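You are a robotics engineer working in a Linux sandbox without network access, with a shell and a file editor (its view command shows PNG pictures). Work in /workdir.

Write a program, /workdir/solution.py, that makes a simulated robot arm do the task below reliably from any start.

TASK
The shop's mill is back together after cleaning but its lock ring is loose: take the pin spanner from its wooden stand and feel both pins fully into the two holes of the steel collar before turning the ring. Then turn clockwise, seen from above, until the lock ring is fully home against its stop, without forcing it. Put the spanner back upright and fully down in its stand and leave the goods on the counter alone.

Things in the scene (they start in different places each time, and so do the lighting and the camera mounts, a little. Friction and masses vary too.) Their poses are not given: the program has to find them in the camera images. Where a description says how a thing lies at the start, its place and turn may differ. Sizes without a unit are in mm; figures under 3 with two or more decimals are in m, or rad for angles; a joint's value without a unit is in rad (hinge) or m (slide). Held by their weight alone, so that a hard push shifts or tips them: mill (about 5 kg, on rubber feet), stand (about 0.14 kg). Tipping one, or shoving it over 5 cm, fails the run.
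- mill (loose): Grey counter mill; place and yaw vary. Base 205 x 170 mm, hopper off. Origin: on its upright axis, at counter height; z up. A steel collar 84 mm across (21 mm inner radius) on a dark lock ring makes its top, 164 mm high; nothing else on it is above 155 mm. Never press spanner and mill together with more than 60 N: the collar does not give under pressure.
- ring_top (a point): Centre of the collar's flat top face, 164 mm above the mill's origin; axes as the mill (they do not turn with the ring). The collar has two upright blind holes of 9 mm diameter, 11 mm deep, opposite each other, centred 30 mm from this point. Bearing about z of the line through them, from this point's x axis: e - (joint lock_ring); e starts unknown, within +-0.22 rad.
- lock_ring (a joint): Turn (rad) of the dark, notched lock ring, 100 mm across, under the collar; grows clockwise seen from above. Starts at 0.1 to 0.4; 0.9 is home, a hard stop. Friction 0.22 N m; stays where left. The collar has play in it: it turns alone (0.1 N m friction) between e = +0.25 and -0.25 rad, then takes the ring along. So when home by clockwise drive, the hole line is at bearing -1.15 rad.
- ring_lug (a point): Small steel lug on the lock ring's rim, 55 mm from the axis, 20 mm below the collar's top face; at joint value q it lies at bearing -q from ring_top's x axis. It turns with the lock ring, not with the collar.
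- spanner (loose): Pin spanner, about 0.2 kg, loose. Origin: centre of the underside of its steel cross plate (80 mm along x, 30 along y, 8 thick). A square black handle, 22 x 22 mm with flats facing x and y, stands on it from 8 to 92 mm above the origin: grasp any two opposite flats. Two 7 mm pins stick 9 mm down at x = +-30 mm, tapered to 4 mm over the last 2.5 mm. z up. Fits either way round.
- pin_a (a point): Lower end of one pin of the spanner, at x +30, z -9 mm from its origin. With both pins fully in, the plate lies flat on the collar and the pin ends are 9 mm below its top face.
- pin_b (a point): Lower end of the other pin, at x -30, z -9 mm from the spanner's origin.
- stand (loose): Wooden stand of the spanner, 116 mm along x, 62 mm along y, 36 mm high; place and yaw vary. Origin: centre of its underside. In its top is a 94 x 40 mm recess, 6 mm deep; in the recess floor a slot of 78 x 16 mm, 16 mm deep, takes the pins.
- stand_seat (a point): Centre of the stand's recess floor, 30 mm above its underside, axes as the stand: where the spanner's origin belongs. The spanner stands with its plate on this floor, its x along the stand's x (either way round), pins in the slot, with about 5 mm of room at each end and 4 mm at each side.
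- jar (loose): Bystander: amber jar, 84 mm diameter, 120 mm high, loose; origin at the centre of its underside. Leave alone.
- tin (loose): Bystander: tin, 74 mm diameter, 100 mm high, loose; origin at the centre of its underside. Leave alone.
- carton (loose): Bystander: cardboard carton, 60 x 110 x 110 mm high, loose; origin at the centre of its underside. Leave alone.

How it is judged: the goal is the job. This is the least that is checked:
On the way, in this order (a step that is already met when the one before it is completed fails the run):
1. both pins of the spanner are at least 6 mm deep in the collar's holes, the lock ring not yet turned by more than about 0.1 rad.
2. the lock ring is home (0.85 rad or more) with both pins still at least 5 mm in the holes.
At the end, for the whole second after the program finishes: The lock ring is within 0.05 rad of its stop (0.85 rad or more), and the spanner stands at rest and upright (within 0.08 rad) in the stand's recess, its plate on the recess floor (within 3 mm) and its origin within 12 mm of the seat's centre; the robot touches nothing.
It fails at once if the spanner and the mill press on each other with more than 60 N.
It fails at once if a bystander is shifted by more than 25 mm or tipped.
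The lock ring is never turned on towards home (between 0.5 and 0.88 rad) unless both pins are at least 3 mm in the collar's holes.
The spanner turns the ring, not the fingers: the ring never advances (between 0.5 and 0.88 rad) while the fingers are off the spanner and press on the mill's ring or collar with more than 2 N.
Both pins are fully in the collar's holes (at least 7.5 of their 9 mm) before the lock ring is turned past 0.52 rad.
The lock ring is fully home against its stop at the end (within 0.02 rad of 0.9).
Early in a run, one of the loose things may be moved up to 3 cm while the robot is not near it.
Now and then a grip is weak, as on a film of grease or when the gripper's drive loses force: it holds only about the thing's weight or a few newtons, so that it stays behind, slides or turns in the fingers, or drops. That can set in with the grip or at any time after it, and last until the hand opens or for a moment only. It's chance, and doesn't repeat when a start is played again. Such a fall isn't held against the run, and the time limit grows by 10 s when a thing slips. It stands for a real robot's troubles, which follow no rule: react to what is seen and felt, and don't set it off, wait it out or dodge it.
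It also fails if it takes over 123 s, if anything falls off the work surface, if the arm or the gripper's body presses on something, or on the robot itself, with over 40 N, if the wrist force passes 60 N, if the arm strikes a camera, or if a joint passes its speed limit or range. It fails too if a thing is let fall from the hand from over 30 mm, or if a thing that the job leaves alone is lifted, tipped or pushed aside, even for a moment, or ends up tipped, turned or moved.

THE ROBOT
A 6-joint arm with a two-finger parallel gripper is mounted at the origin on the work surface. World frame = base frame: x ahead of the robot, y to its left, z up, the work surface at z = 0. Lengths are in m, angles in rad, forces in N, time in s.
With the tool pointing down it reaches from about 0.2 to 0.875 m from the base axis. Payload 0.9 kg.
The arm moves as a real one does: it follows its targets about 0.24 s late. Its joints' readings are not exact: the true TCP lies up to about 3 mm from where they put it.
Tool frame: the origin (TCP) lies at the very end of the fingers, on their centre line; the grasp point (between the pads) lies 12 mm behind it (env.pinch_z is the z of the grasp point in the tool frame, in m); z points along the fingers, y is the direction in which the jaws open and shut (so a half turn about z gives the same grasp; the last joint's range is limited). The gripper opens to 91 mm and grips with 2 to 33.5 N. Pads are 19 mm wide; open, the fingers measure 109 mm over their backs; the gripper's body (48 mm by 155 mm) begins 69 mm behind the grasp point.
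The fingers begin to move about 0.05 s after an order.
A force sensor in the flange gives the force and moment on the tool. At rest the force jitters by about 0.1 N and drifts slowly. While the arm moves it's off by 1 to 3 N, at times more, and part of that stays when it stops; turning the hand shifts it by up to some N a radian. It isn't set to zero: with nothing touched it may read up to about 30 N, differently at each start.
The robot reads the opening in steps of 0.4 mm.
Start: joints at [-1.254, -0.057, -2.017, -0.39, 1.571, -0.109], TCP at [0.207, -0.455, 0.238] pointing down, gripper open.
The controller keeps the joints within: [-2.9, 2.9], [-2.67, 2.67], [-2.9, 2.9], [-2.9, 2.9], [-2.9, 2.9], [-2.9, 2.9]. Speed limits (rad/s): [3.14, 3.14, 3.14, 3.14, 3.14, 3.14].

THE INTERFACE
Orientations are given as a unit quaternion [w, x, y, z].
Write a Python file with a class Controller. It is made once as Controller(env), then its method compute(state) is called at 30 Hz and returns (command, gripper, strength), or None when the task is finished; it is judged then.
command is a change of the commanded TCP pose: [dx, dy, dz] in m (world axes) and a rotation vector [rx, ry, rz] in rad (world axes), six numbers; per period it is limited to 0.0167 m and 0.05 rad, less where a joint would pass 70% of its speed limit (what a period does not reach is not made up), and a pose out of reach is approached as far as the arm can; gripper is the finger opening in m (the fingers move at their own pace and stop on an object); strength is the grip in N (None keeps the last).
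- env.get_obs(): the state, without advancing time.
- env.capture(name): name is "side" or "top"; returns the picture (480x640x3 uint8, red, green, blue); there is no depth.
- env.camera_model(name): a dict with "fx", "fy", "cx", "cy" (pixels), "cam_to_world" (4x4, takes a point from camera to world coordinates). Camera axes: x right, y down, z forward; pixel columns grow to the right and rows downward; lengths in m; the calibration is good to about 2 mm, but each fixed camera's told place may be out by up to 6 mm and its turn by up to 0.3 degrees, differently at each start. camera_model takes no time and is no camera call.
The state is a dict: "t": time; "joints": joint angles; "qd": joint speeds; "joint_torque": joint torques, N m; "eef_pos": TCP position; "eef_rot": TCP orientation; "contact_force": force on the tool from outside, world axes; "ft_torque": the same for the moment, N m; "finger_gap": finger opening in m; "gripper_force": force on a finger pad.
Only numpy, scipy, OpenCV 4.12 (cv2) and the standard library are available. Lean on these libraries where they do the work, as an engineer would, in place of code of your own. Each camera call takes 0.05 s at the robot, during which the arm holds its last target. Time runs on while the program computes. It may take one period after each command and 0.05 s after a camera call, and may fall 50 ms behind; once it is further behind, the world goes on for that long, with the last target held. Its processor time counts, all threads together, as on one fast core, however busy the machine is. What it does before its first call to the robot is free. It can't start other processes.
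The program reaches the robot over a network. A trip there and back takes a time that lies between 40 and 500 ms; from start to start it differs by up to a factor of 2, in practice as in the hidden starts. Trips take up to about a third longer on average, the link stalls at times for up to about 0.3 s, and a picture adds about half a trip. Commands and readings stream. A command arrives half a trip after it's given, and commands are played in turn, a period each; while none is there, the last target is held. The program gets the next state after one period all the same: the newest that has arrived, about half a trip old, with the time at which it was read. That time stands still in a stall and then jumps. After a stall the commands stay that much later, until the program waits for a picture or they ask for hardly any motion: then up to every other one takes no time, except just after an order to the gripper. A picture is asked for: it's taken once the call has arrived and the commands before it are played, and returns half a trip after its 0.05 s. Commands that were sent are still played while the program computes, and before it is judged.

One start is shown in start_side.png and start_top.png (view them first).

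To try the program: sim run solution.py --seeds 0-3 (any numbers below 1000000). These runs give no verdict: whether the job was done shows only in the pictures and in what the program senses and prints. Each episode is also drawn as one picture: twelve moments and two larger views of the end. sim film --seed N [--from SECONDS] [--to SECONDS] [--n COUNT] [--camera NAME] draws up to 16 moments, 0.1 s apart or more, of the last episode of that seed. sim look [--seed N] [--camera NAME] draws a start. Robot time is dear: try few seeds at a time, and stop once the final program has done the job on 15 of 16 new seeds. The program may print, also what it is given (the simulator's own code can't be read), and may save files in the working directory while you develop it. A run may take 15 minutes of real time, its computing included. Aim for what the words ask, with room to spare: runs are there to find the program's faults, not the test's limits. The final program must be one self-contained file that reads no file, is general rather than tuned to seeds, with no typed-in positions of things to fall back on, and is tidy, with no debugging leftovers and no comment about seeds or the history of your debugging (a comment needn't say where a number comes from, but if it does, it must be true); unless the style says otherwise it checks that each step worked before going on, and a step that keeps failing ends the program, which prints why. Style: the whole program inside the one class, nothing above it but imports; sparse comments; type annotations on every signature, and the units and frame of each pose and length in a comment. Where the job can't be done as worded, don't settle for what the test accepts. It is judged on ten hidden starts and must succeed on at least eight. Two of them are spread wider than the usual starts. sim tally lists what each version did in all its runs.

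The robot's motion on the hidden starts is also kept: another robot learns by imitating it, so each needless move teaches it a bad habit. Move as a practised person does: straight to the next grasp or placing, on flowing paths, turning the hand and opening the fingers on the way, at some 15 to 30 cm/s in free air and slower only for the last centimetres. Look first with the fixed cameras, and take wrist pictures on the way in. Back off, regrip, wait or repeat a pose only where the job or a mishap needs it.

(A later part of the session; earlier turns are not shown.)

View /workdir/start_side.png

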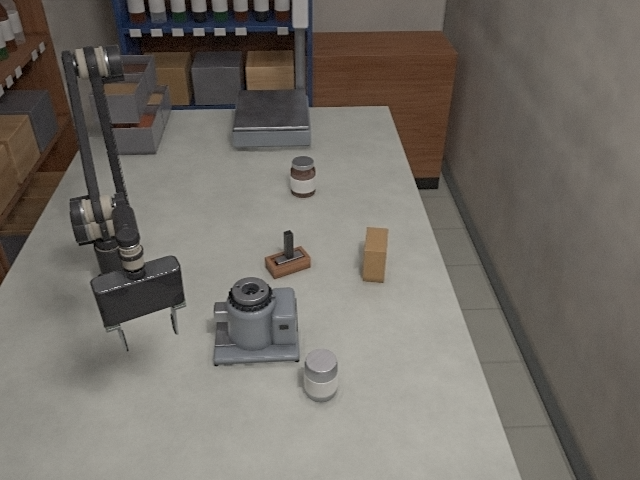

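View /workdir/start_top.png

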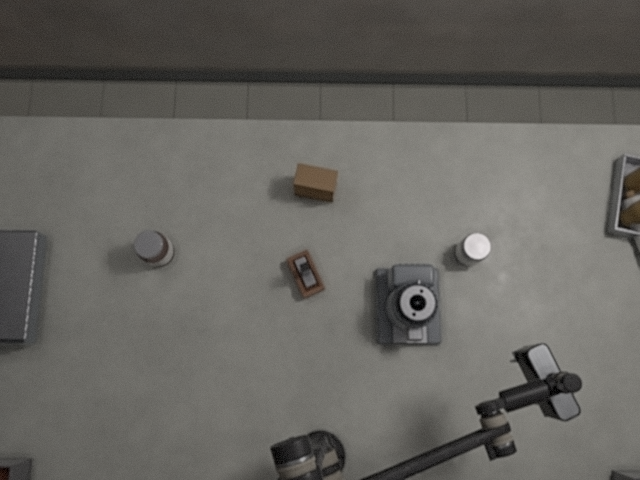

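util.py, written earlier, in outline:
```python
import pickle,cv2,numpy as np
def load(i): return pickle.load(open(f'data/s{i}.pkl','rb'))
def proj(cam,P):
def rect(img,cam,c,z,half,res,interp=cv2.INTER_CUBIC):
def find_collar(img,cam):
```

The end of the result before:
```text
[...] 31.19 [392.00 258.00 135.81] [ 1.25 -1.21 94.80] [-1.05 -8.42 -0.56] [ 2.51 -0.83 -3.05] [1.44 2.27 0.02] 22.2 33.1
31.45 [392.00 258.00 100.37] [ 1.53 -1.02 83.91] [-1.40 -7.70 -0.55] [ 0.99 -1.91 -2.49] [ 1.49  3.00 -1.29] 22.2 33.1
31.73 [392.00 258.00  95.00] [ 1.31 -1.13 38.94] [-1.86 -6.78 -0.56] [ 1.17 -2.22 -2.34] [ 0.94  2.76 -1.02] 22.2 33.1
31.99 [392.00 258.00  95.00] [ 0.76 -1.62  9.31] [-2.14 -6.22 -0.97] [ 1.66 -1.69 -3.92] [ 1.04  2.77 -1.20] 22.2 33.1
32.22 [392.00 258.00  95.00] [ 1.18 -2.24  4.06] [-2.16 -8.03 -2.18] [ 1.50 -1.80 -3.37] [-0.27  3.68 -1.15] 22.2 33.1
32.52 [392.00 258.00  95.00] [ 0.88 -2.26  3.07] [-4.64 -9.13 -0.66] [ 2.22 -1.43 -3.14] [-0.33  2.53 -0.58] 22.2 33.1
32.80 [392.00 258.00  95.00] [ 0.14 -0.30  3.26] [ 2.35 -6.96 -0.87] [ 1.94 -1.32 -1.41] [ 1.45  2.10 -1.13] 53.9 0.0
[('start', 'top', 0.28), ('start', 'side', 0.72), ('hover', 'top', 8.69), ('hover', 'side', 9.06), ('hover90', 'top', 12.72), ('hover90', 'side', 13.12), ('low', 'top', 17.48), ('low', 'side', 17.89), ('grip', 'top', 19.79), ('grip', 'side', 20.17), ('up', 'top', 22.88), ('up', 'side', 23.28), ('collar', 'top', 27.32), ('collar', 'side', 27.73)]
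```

```bash
cd /workdir; cat > v3.py <<'E'
from util import *
from scipy.spatial.transform import Rotation as Ro
def rect2(img,cam,c,R,ax,half,res):
    a=np.arange(-half[0],half[0],res); b=np.arange(-half[1],half[1],res)
    A,B=np.meshgrid(a,b); P=c+A[...,None]*R[:,ax[0]]+B[...,None]*R[:,ax[1]]
    uv=proj(cam,P).astype(np.float32)
    return cv2.remap(img,uv[...,0],uv[...,1],cv2.INTER_CUBIC)
rows=[]
for f in (3685,3686,3687):
    d=pickle.load(open(f'data/e1_{f}.pkl','rb'))
    r=[]
    for tag,c,im,o in d['pics']:
        if c!='top' or tag in('low','hover90','up'): continue
        R=Ro.from_quat(o['eef_rot'],scalar_first=True).as_matrix()
        r.append(rect2(im,d['cam'][c],o['eef_pos']-R[:,2]*0.16,R,(1,0),(0.12,0.07),0.0005))
    rows.append(np.hstack(r))
r=[]
for i in range(12):
    d=load(i);o=d['obs'];R=Ro.from_quat(o['eef_rot'],scalar_first=True).as_matrix()
    r.append(rect2(d['top'][0],d['cam']['top'],o['eef_pos']-R[:,2]*0.16,R,(1,0),(0.12,0.07),0.0005))
rows+= [np.hstack(r[i:i+4]) for i in(0,4,8)]
cv2.imwrite('pics/z.png',cv2.convertScaleAbs(np.vstack(rows)[:,:,::-1],alpha=1.5))
E
python3 v3.py
```

View /workdir/pics/z.png

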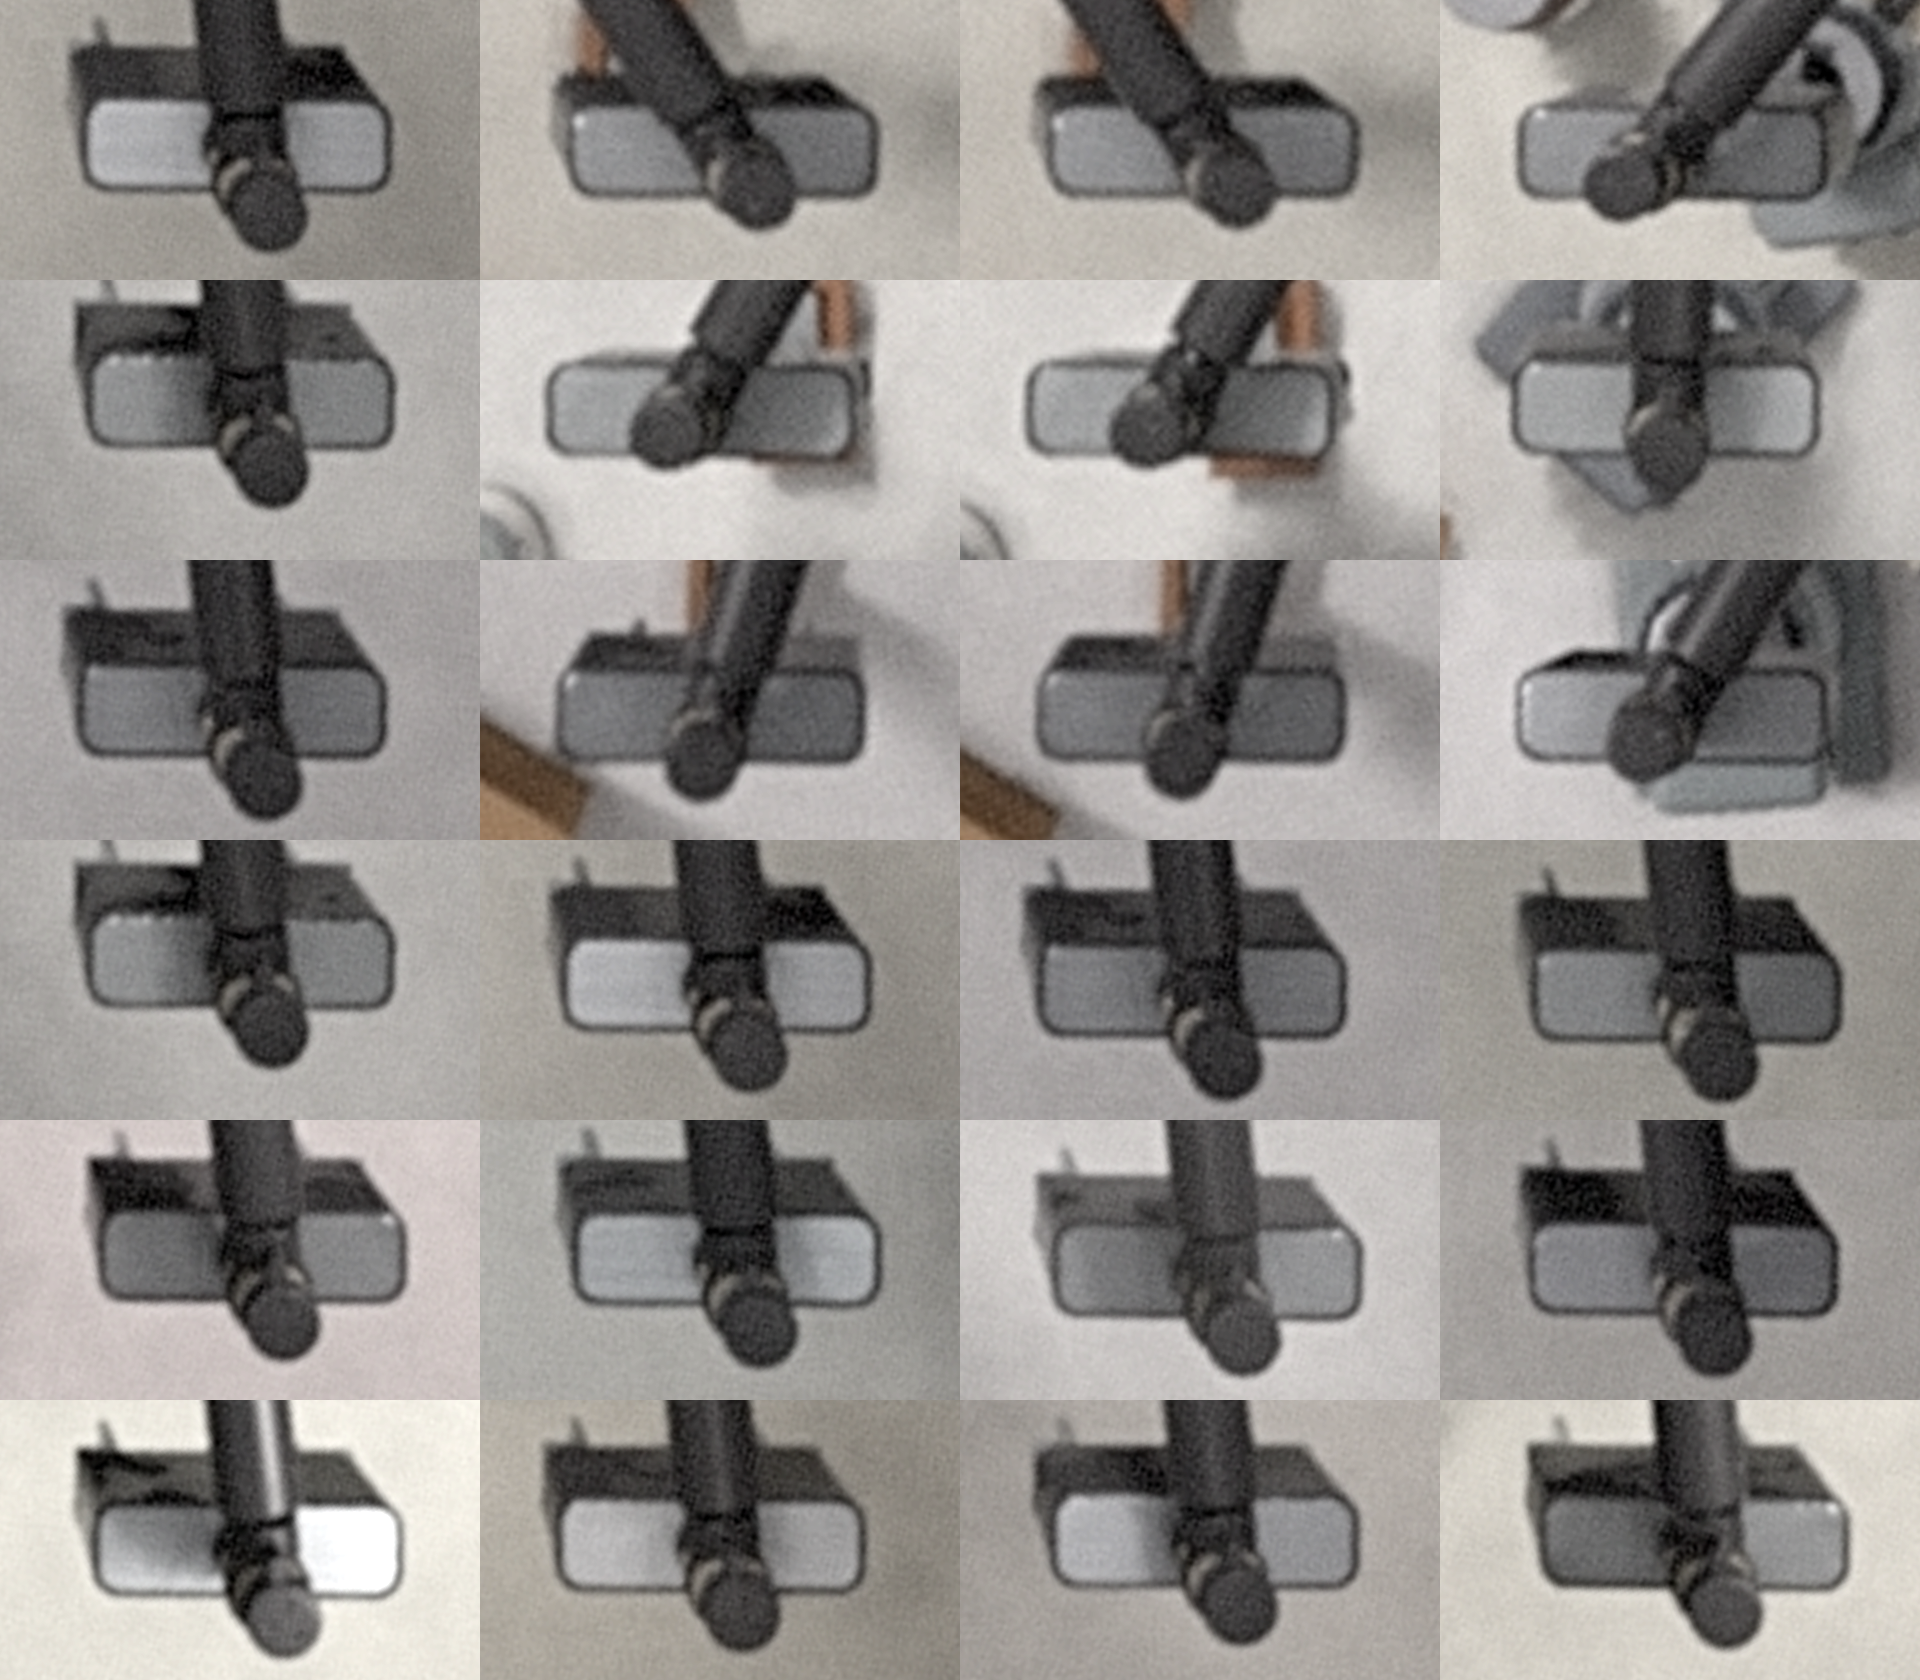

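```bash
cd /workdir; cat > z2.py <<'E'
from util import *
r=[]
for i in range(12):
    d=load(i); c,s=find_collar(d['top'][0],d['cam']['top'])
    im=rect(d['top'][0],d['cam']['top'],c,0.02,0.16,0.00067).copy()
    cv2.drawMarker(im,(im.shape[1]//2,im.shape[0]//2),(255,0,0))
    r.append(im)
cv2.imwrite('pics/z.png',cv2.convertScaleAbs(np.vstack([np.hstack(r[i:i+4]) for i in(0,4,8)])[:,:,::-1],alpha=1.5))
r=[]
for i in range(12):
    d=load(i); c,s=find_collar(d['top'][0],d['cam']['top'])
    uv=proj(d['cam']['side'],np.r_[c,0.08])
    r.append(cv2.resize(cv2.getRectSubPix(d['side'][0],(120,120),tuple(np.round(uv).astype(float))),None,fx=4,fy=4,interpolation=cv2.INTER_CUBIC))
cv2.imwrite('pics/z2.png',np.vstack([np.hstack(r[i:i+4]) for i in(0,4,8)])[:,:,::-1])
E
python3 z2.py
```

View /workdir/pics/z.png

View /workdir/pics/z2.png

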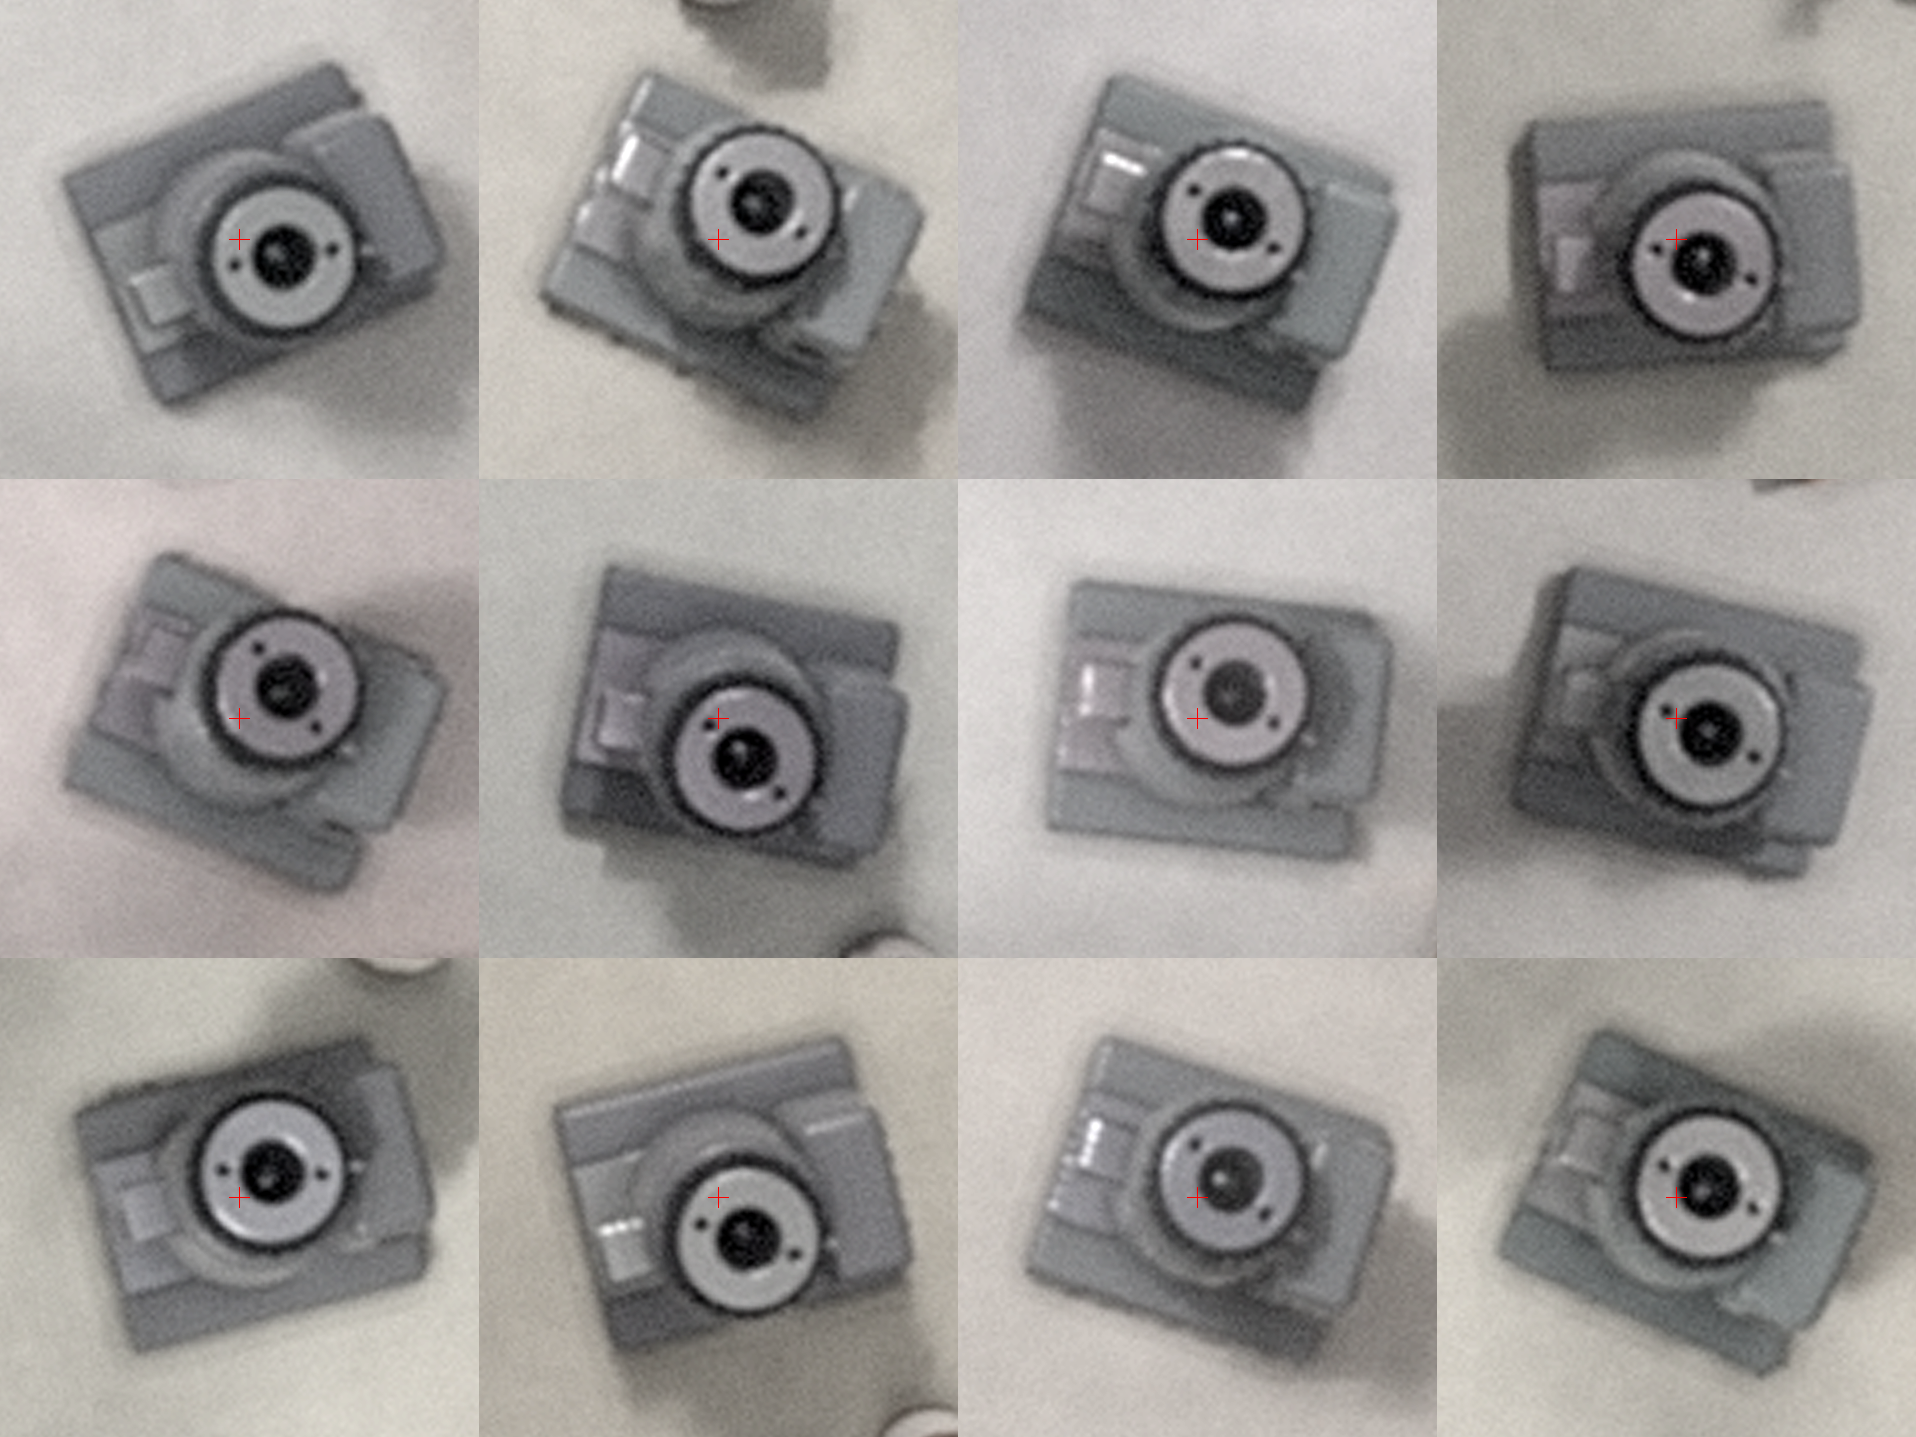

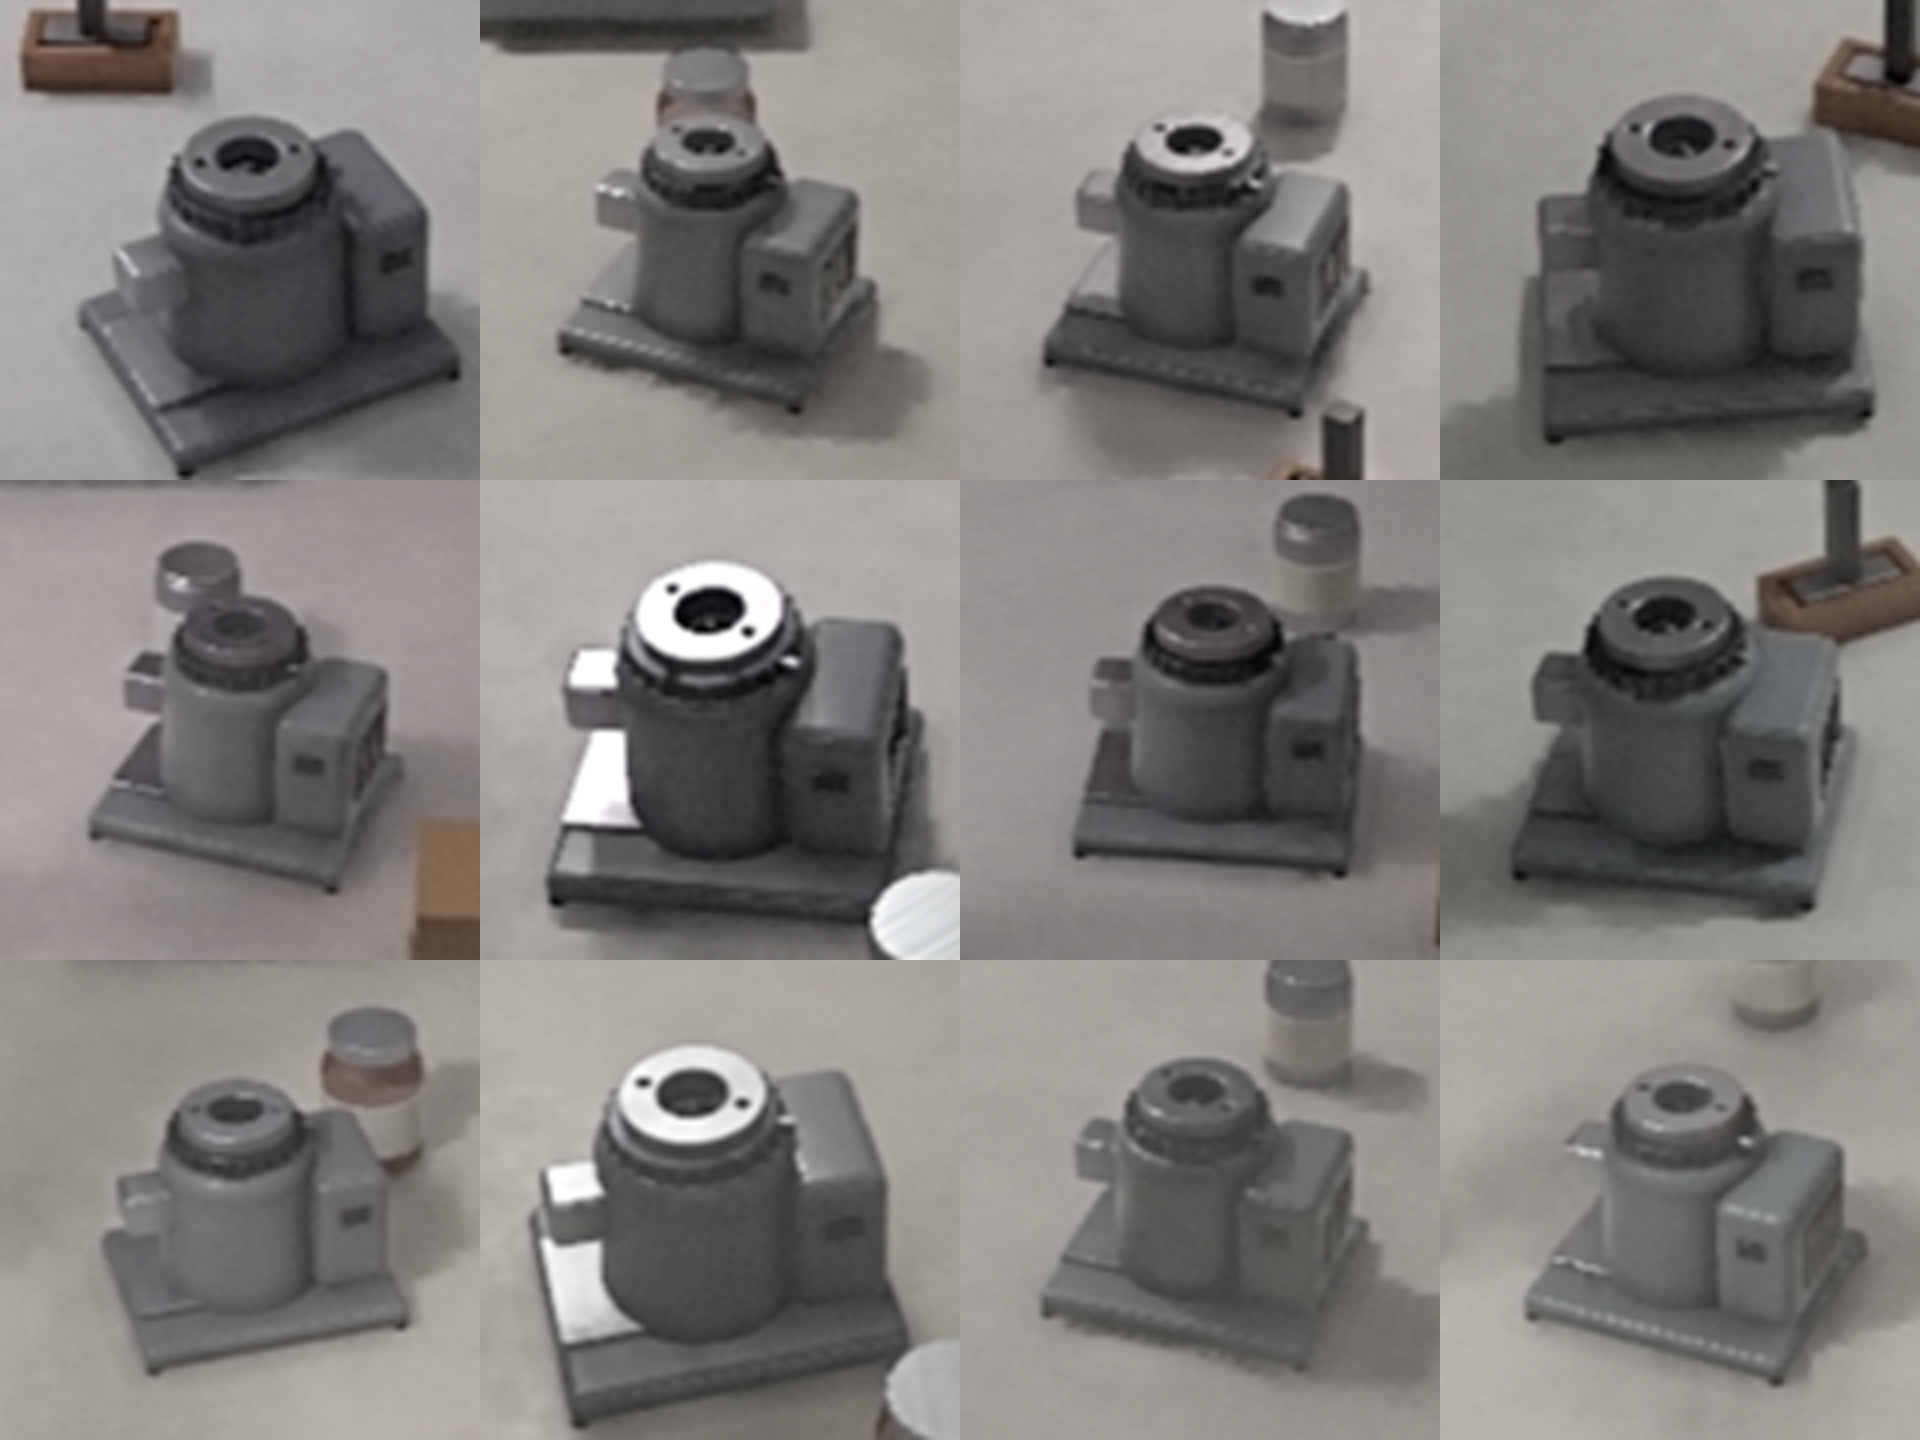

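```bash
cd /workdir; cat > vis.py <<'E'
from util import *
from scipy.optimize import least_squares
from scipy.special import expit
from scipy.spatial.transform import Rotation as Ro
np.set_printoptions(precision=2,suppress=True,linewidth=220,floatmode='fixed')
def prism(hx,hy,zs,r=0.,at=(0,0)):
    pts=[]
    for k,(sx,sy) in enumerate(((1,1),(-1,1),(-1,-1),(1,-1))):
        for a in (np.linspace(0,np.pi/2,5) if r else [0]):
            pts.append((at[0]+sx*(hx-r)+r*np.cos(a+k*np.pi/2),at[1]+sy*(hy-r)+r*np.sin(a+k*np.pi/2)))
    return np.array([(*p,z) for z in zs for p in pts])
def disc(r,zs,at=(0,0),n=20):
    a=np.arange(n)*2*np.pi/n
    return np.array([(at[0]+r*np.cos(t),at[1]+r*np.sin(t),z) for z in zs for t in a])
def rz(a): c,s=np.cos(a),np.sin(a); return np.array([[c,-s,0],[s,c,0],[0,0,1]])
def inside(cam,P,px):
    uv=proj(cam,P); h=uv[cv2.convexHull(uv.astype(np.float32),returnPoints=False)[:,0]]
    e=np.roll(h,-1,0)-h; n=np.c_[-e[:,1],e[:,0]]/(np.linalg.norm(e,axis=1)[:,None]+1e-9)
    return (n@px.T-(n*h).sum(1)[:,None]).min(0)
def pixels(cam,P,m):
    uv=proj(cam,P); lo=np.maximum(uv.min(0)-m,0).astype(int); hi=np.minimum(uv.max(0)+m+1,(640,480)).astype(int)
    px=np.mgrid[lo[0]:hi[0],lo[1]:hi[1]].reshape(2,-1).T
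    return px[inside(cam,P,px)>-m]
def fit(img,cam,model,x0,px,blur=0.55,shade=True,bg=None,show=None,fs=6):
    val=img[px[:,1],px[:,0]].astype(float).reshape(len(px),-1)
    u=(px-px.mean(0))/px.std(0); basis=np.c_[np.ones(len(px)),u] if shade else np.ones((len(px),1))
    pf=px.astype(float)
    def res(x):
        free=np.ones(len(px)); cols=[]
        for P in model(x)[::-1]:
            c=expit(inside(cam,P,pf)/blur)*free; free=free-c; cols.append(c[:,None]*basis)
        cols.append(free[:,None]*basis)
        if bg is not None: cols.append(free[:,None]*bg[px[:,1],px[:,0]].reshape(len(px),-1)/100)
        A=np.hstack(cols)
        w=np.linalg.solve(A.T@A+1e-2*np.eye(A.shape[1]),A.T@val)
        return (A@w-val).ravel()
    r=least_squares(lambda d:res(x0+(d-1)*1e-3),np.ones(len(x0)),loss='soft_l1',f_scale=fs,diff_step=1e-3,x_scale='jac',xtol=1e-2,ftol=1e-4,max_nfev=20)
    x=x0+(r.x-1)*1e-3
    if show is not None:
        a=np.zeros((480,640,3)); b=a.copy(); a[px[:,1],px[:,0]]=val; b[px[:,1],px[:,0]]=val+r.fun.reshape(val.shape)
        c=tuple(px.mean(0)); show.append(np.hstack([cv2.resize(cv2.getRectSubPix(np.clip(k*1.3,0,255).astype(np.uint8),(80,80),np.round(c)),None,fx=3,fy=3,interpolation=0) for k in(a,b)]))
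    return x,1-r.fun.var()/val.var(0).mean(),r.nfev
def gray(im): return cv2.cvtColor(im,cv2.COLOR_RGB2GRAY)
def hand(img,cam,o,H=0.175,free=False,show=None):
    R=Ro.from_quat(o['eef_rot'],scalar_first=True).as_matrix(); p=o['eef_pos']
    c=p-R[:,2]*H
    g=gray(img).astype(np.float32)
    Rr=rect(np.log(g+10),cam,c[:2],c[2],0.115,0.001)
    a=np.arange(-85,86)*0.001; X,Y=np.meshgrid(a,-a); u=abs(X*R[0,0]+Y*R[1,0]); v=abs(X*R[0,1]+Y*R[1,1])
    d=np.hypot(np.maximum(u-0.011,0),np.maximum(v-0.0645,0))-0.011
    t=(np.exp(-((d+0.003)/0.002)**2)-np.exp(-((d-0.001)/0.002)**2))*(v>0.035)
    m=cv2.matchTemplate(Rr,t.astype(np.float32),cv2.TM_CCORR); l=cv2.minMaxLoc(m)[3]
    off=np.array([l[0]-30,30-l[1]])*0.001
    def model(x):
        hx,hy,r,w=(x[2:] if free else (0.0215,0.075,0.011,0.0025))
        return [P@R.T+p+np.r_[x[:2],0] for P in(prism(hx+w,hy+w,(-H,-0.081),r+w),prism(hx,hy,(-H,),r))]
    x0=np.r_[off,(0.0215,0.075,0.011,0.0025) if free else ()]
    face=model(x0)[1]; px=pixels(cam,face,3.5); px=px[inside(cam,face,px)<3.5]
    rad=np.r_[p[:2]/np.linalg.norm(p[:2]),0]; top=p+np.r_[off,0]
    Rz=rz(np.arctan2(p[1],p[0]))
    wrist=np.vstack([disc(0.026,(H,H+0.11))])+top
    fore=prism(0.09,0.024,(H+0.06,H+0.09),at=(-0.09,0))@Rz.T+top
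    px=px[(inside(cam,wrist,px)<-1)&(inside(cam,fore,px)<-1)]
    return fit(gray(img),cam,model,x0,px,show=show),off
if __name__=='__main__':
  show=[]
  for f in (3685,3686,3687):
    d=pickle.load(open(f'data/e1_{f}.pkl','rb'))
    for tag,c,im,o in d['pics']:
        if c!='top': continue
        (x,q,n),off=hand(im,d['cam'][c],o,free=True,show=show)
        print(tag,o['eef_pos'],off*1e3,x*1e3,round(q,3),n,hand(im,d['cam'][c],o)[0][0]*1e3)
  cv2.imwrite('pics/z.png',np.vstack([np.hstack(show[i::7]) for i in range(7)])[:,:,::-1])
E
time python3 vis.py
```

View /workdir/pics/z.png

```text
start [ 0.21 -0.45  0.24] [3.00 6.00] [ 2.43  5.15 20.84 73.06 10.49  3.01] 0.929 4 [2.61 5.25]
hover [ 0.57 -0.15  0.14] [-1.00  3.00] [ 1.79  1.60 20.52 73.37 11.09  2.51] 0.883 8 [3.03 2.69]
hover90 [ 0.57 -0.15  0.14] [28.00 30.00] [14.74 32.01 24.98 67.36 30.69 11.32] 0.965 13 [11.69 31.81]
low [ 0.57 -0.15  0.09] [-1.00  3.00] [ 1.62  1.60 20.33 73.61 11.85  2.67] 0.878 10 [3.23 2.55]
grip [ 0.57 -0.15  0.09] [-1.00  3.00] [ 1.74  1.46 20.32 73.60 12.24  2.74] 0.87 8 [3.46 2.41]
up [ 0.57 -0.15  0.26] [0.00 3.00] [ 1.63  1.63 20.41 73.29 10.90  2.84] 0.885 7 [2.61 2.68]
collar [0.50 0.26 0.25] [-19.00 -24.00] [-20.29 -26.73  29.09  71.14   0.49  -0.51] 0.571 15 [-36.91 -18.13]
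start [ 0.21 -0.45  0.24] [-7.00 16.00] [-4.06 14.79 20.42 72.78  9.66  3.10] 0.82 8 [-3.17 15.20]
hover [0.39 0.26 0.14] [-6.00  5.00] [ -8.51 -13.57  19.87  94.19  10.29   3.86] 0.743 15 [-7.02  6.62]
hover90 [0.39 0.26 0.14] [-20.00   7.00] [-5.08  8.10 15.52 68.44 -5.41 -0.82] 0.974 19 [-3.72  6.69]
low [0.39 0.26 0.09] [-5.00  8.00] [-7.83  6.27 16.50 71.45  5.88  7.49] 0.758 10 [-7.78  6.44]
grip [0.39 0.26 0.09] [-5.00  7.00] [-8.28 -2.47 18.53 81.98  8.69  5.48] 0.757 8 [-7.84  6.28]
up [0.39 0.26 0.26] [-17.00   2.00] [-12.64   3.73  25.53  73.93   1.19  -1.26] 0.787 15 [-14.33   0.20]
collar [ 0.50 -0.08  0.25] [-7.00 12.00] [-6.35  9.66 21.03 72.27 10.68  4.21] 0.708 10 [-5.59 10.72]
start [ 0.21 -0.45  0.24] [9.00 6.00] [ 5.64  3.00 20.25 72.94  9.80  2.45] 0.88 7 [6.29 3.50]
hover [ 0.55 -0.09  0.14] [10.00 11.00] [ 5.62  0.70 22.25 75.42  5.15 -1.49] 0.862 14 [ 4.12 -0.08]
hover90 [ 0.55 -0.09  0.14] [-22.00   0.00] [-21.51   0.67  20.96  66.27   0.32  -0.35] 0.796 17 [-15.64  -5.09]
low [ 0.55 -0.09  0.09] [8.00 9.00] [ 4.75  0.87 22.26 76.26 12.48 -0.89] 0.951 15 [ 3.40 -0.14]
grip [ 0.55 -0.09  0.09] [8.00 9.00] [ 4.80  1.18 22.03 75.70 11.94 -0.70] 0.948 16 [ 3.20 -0.03]
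up [ 0.55 -0.09  0.26] [5.00 4.00] [ 5.16  0.55 22.31 75.31 11.30 -1.16] 0.799 9 [5.31 2.10]
collar [0.46 0.17 0.25] [ 1.00 -8.00] [ 3.68 -6.49 17.79 73.77 -4.13  2.34] 0.883 12 [5.27 0.27]

real	0m3.917s
user	0m3.042s
sys	0m1.553s
```

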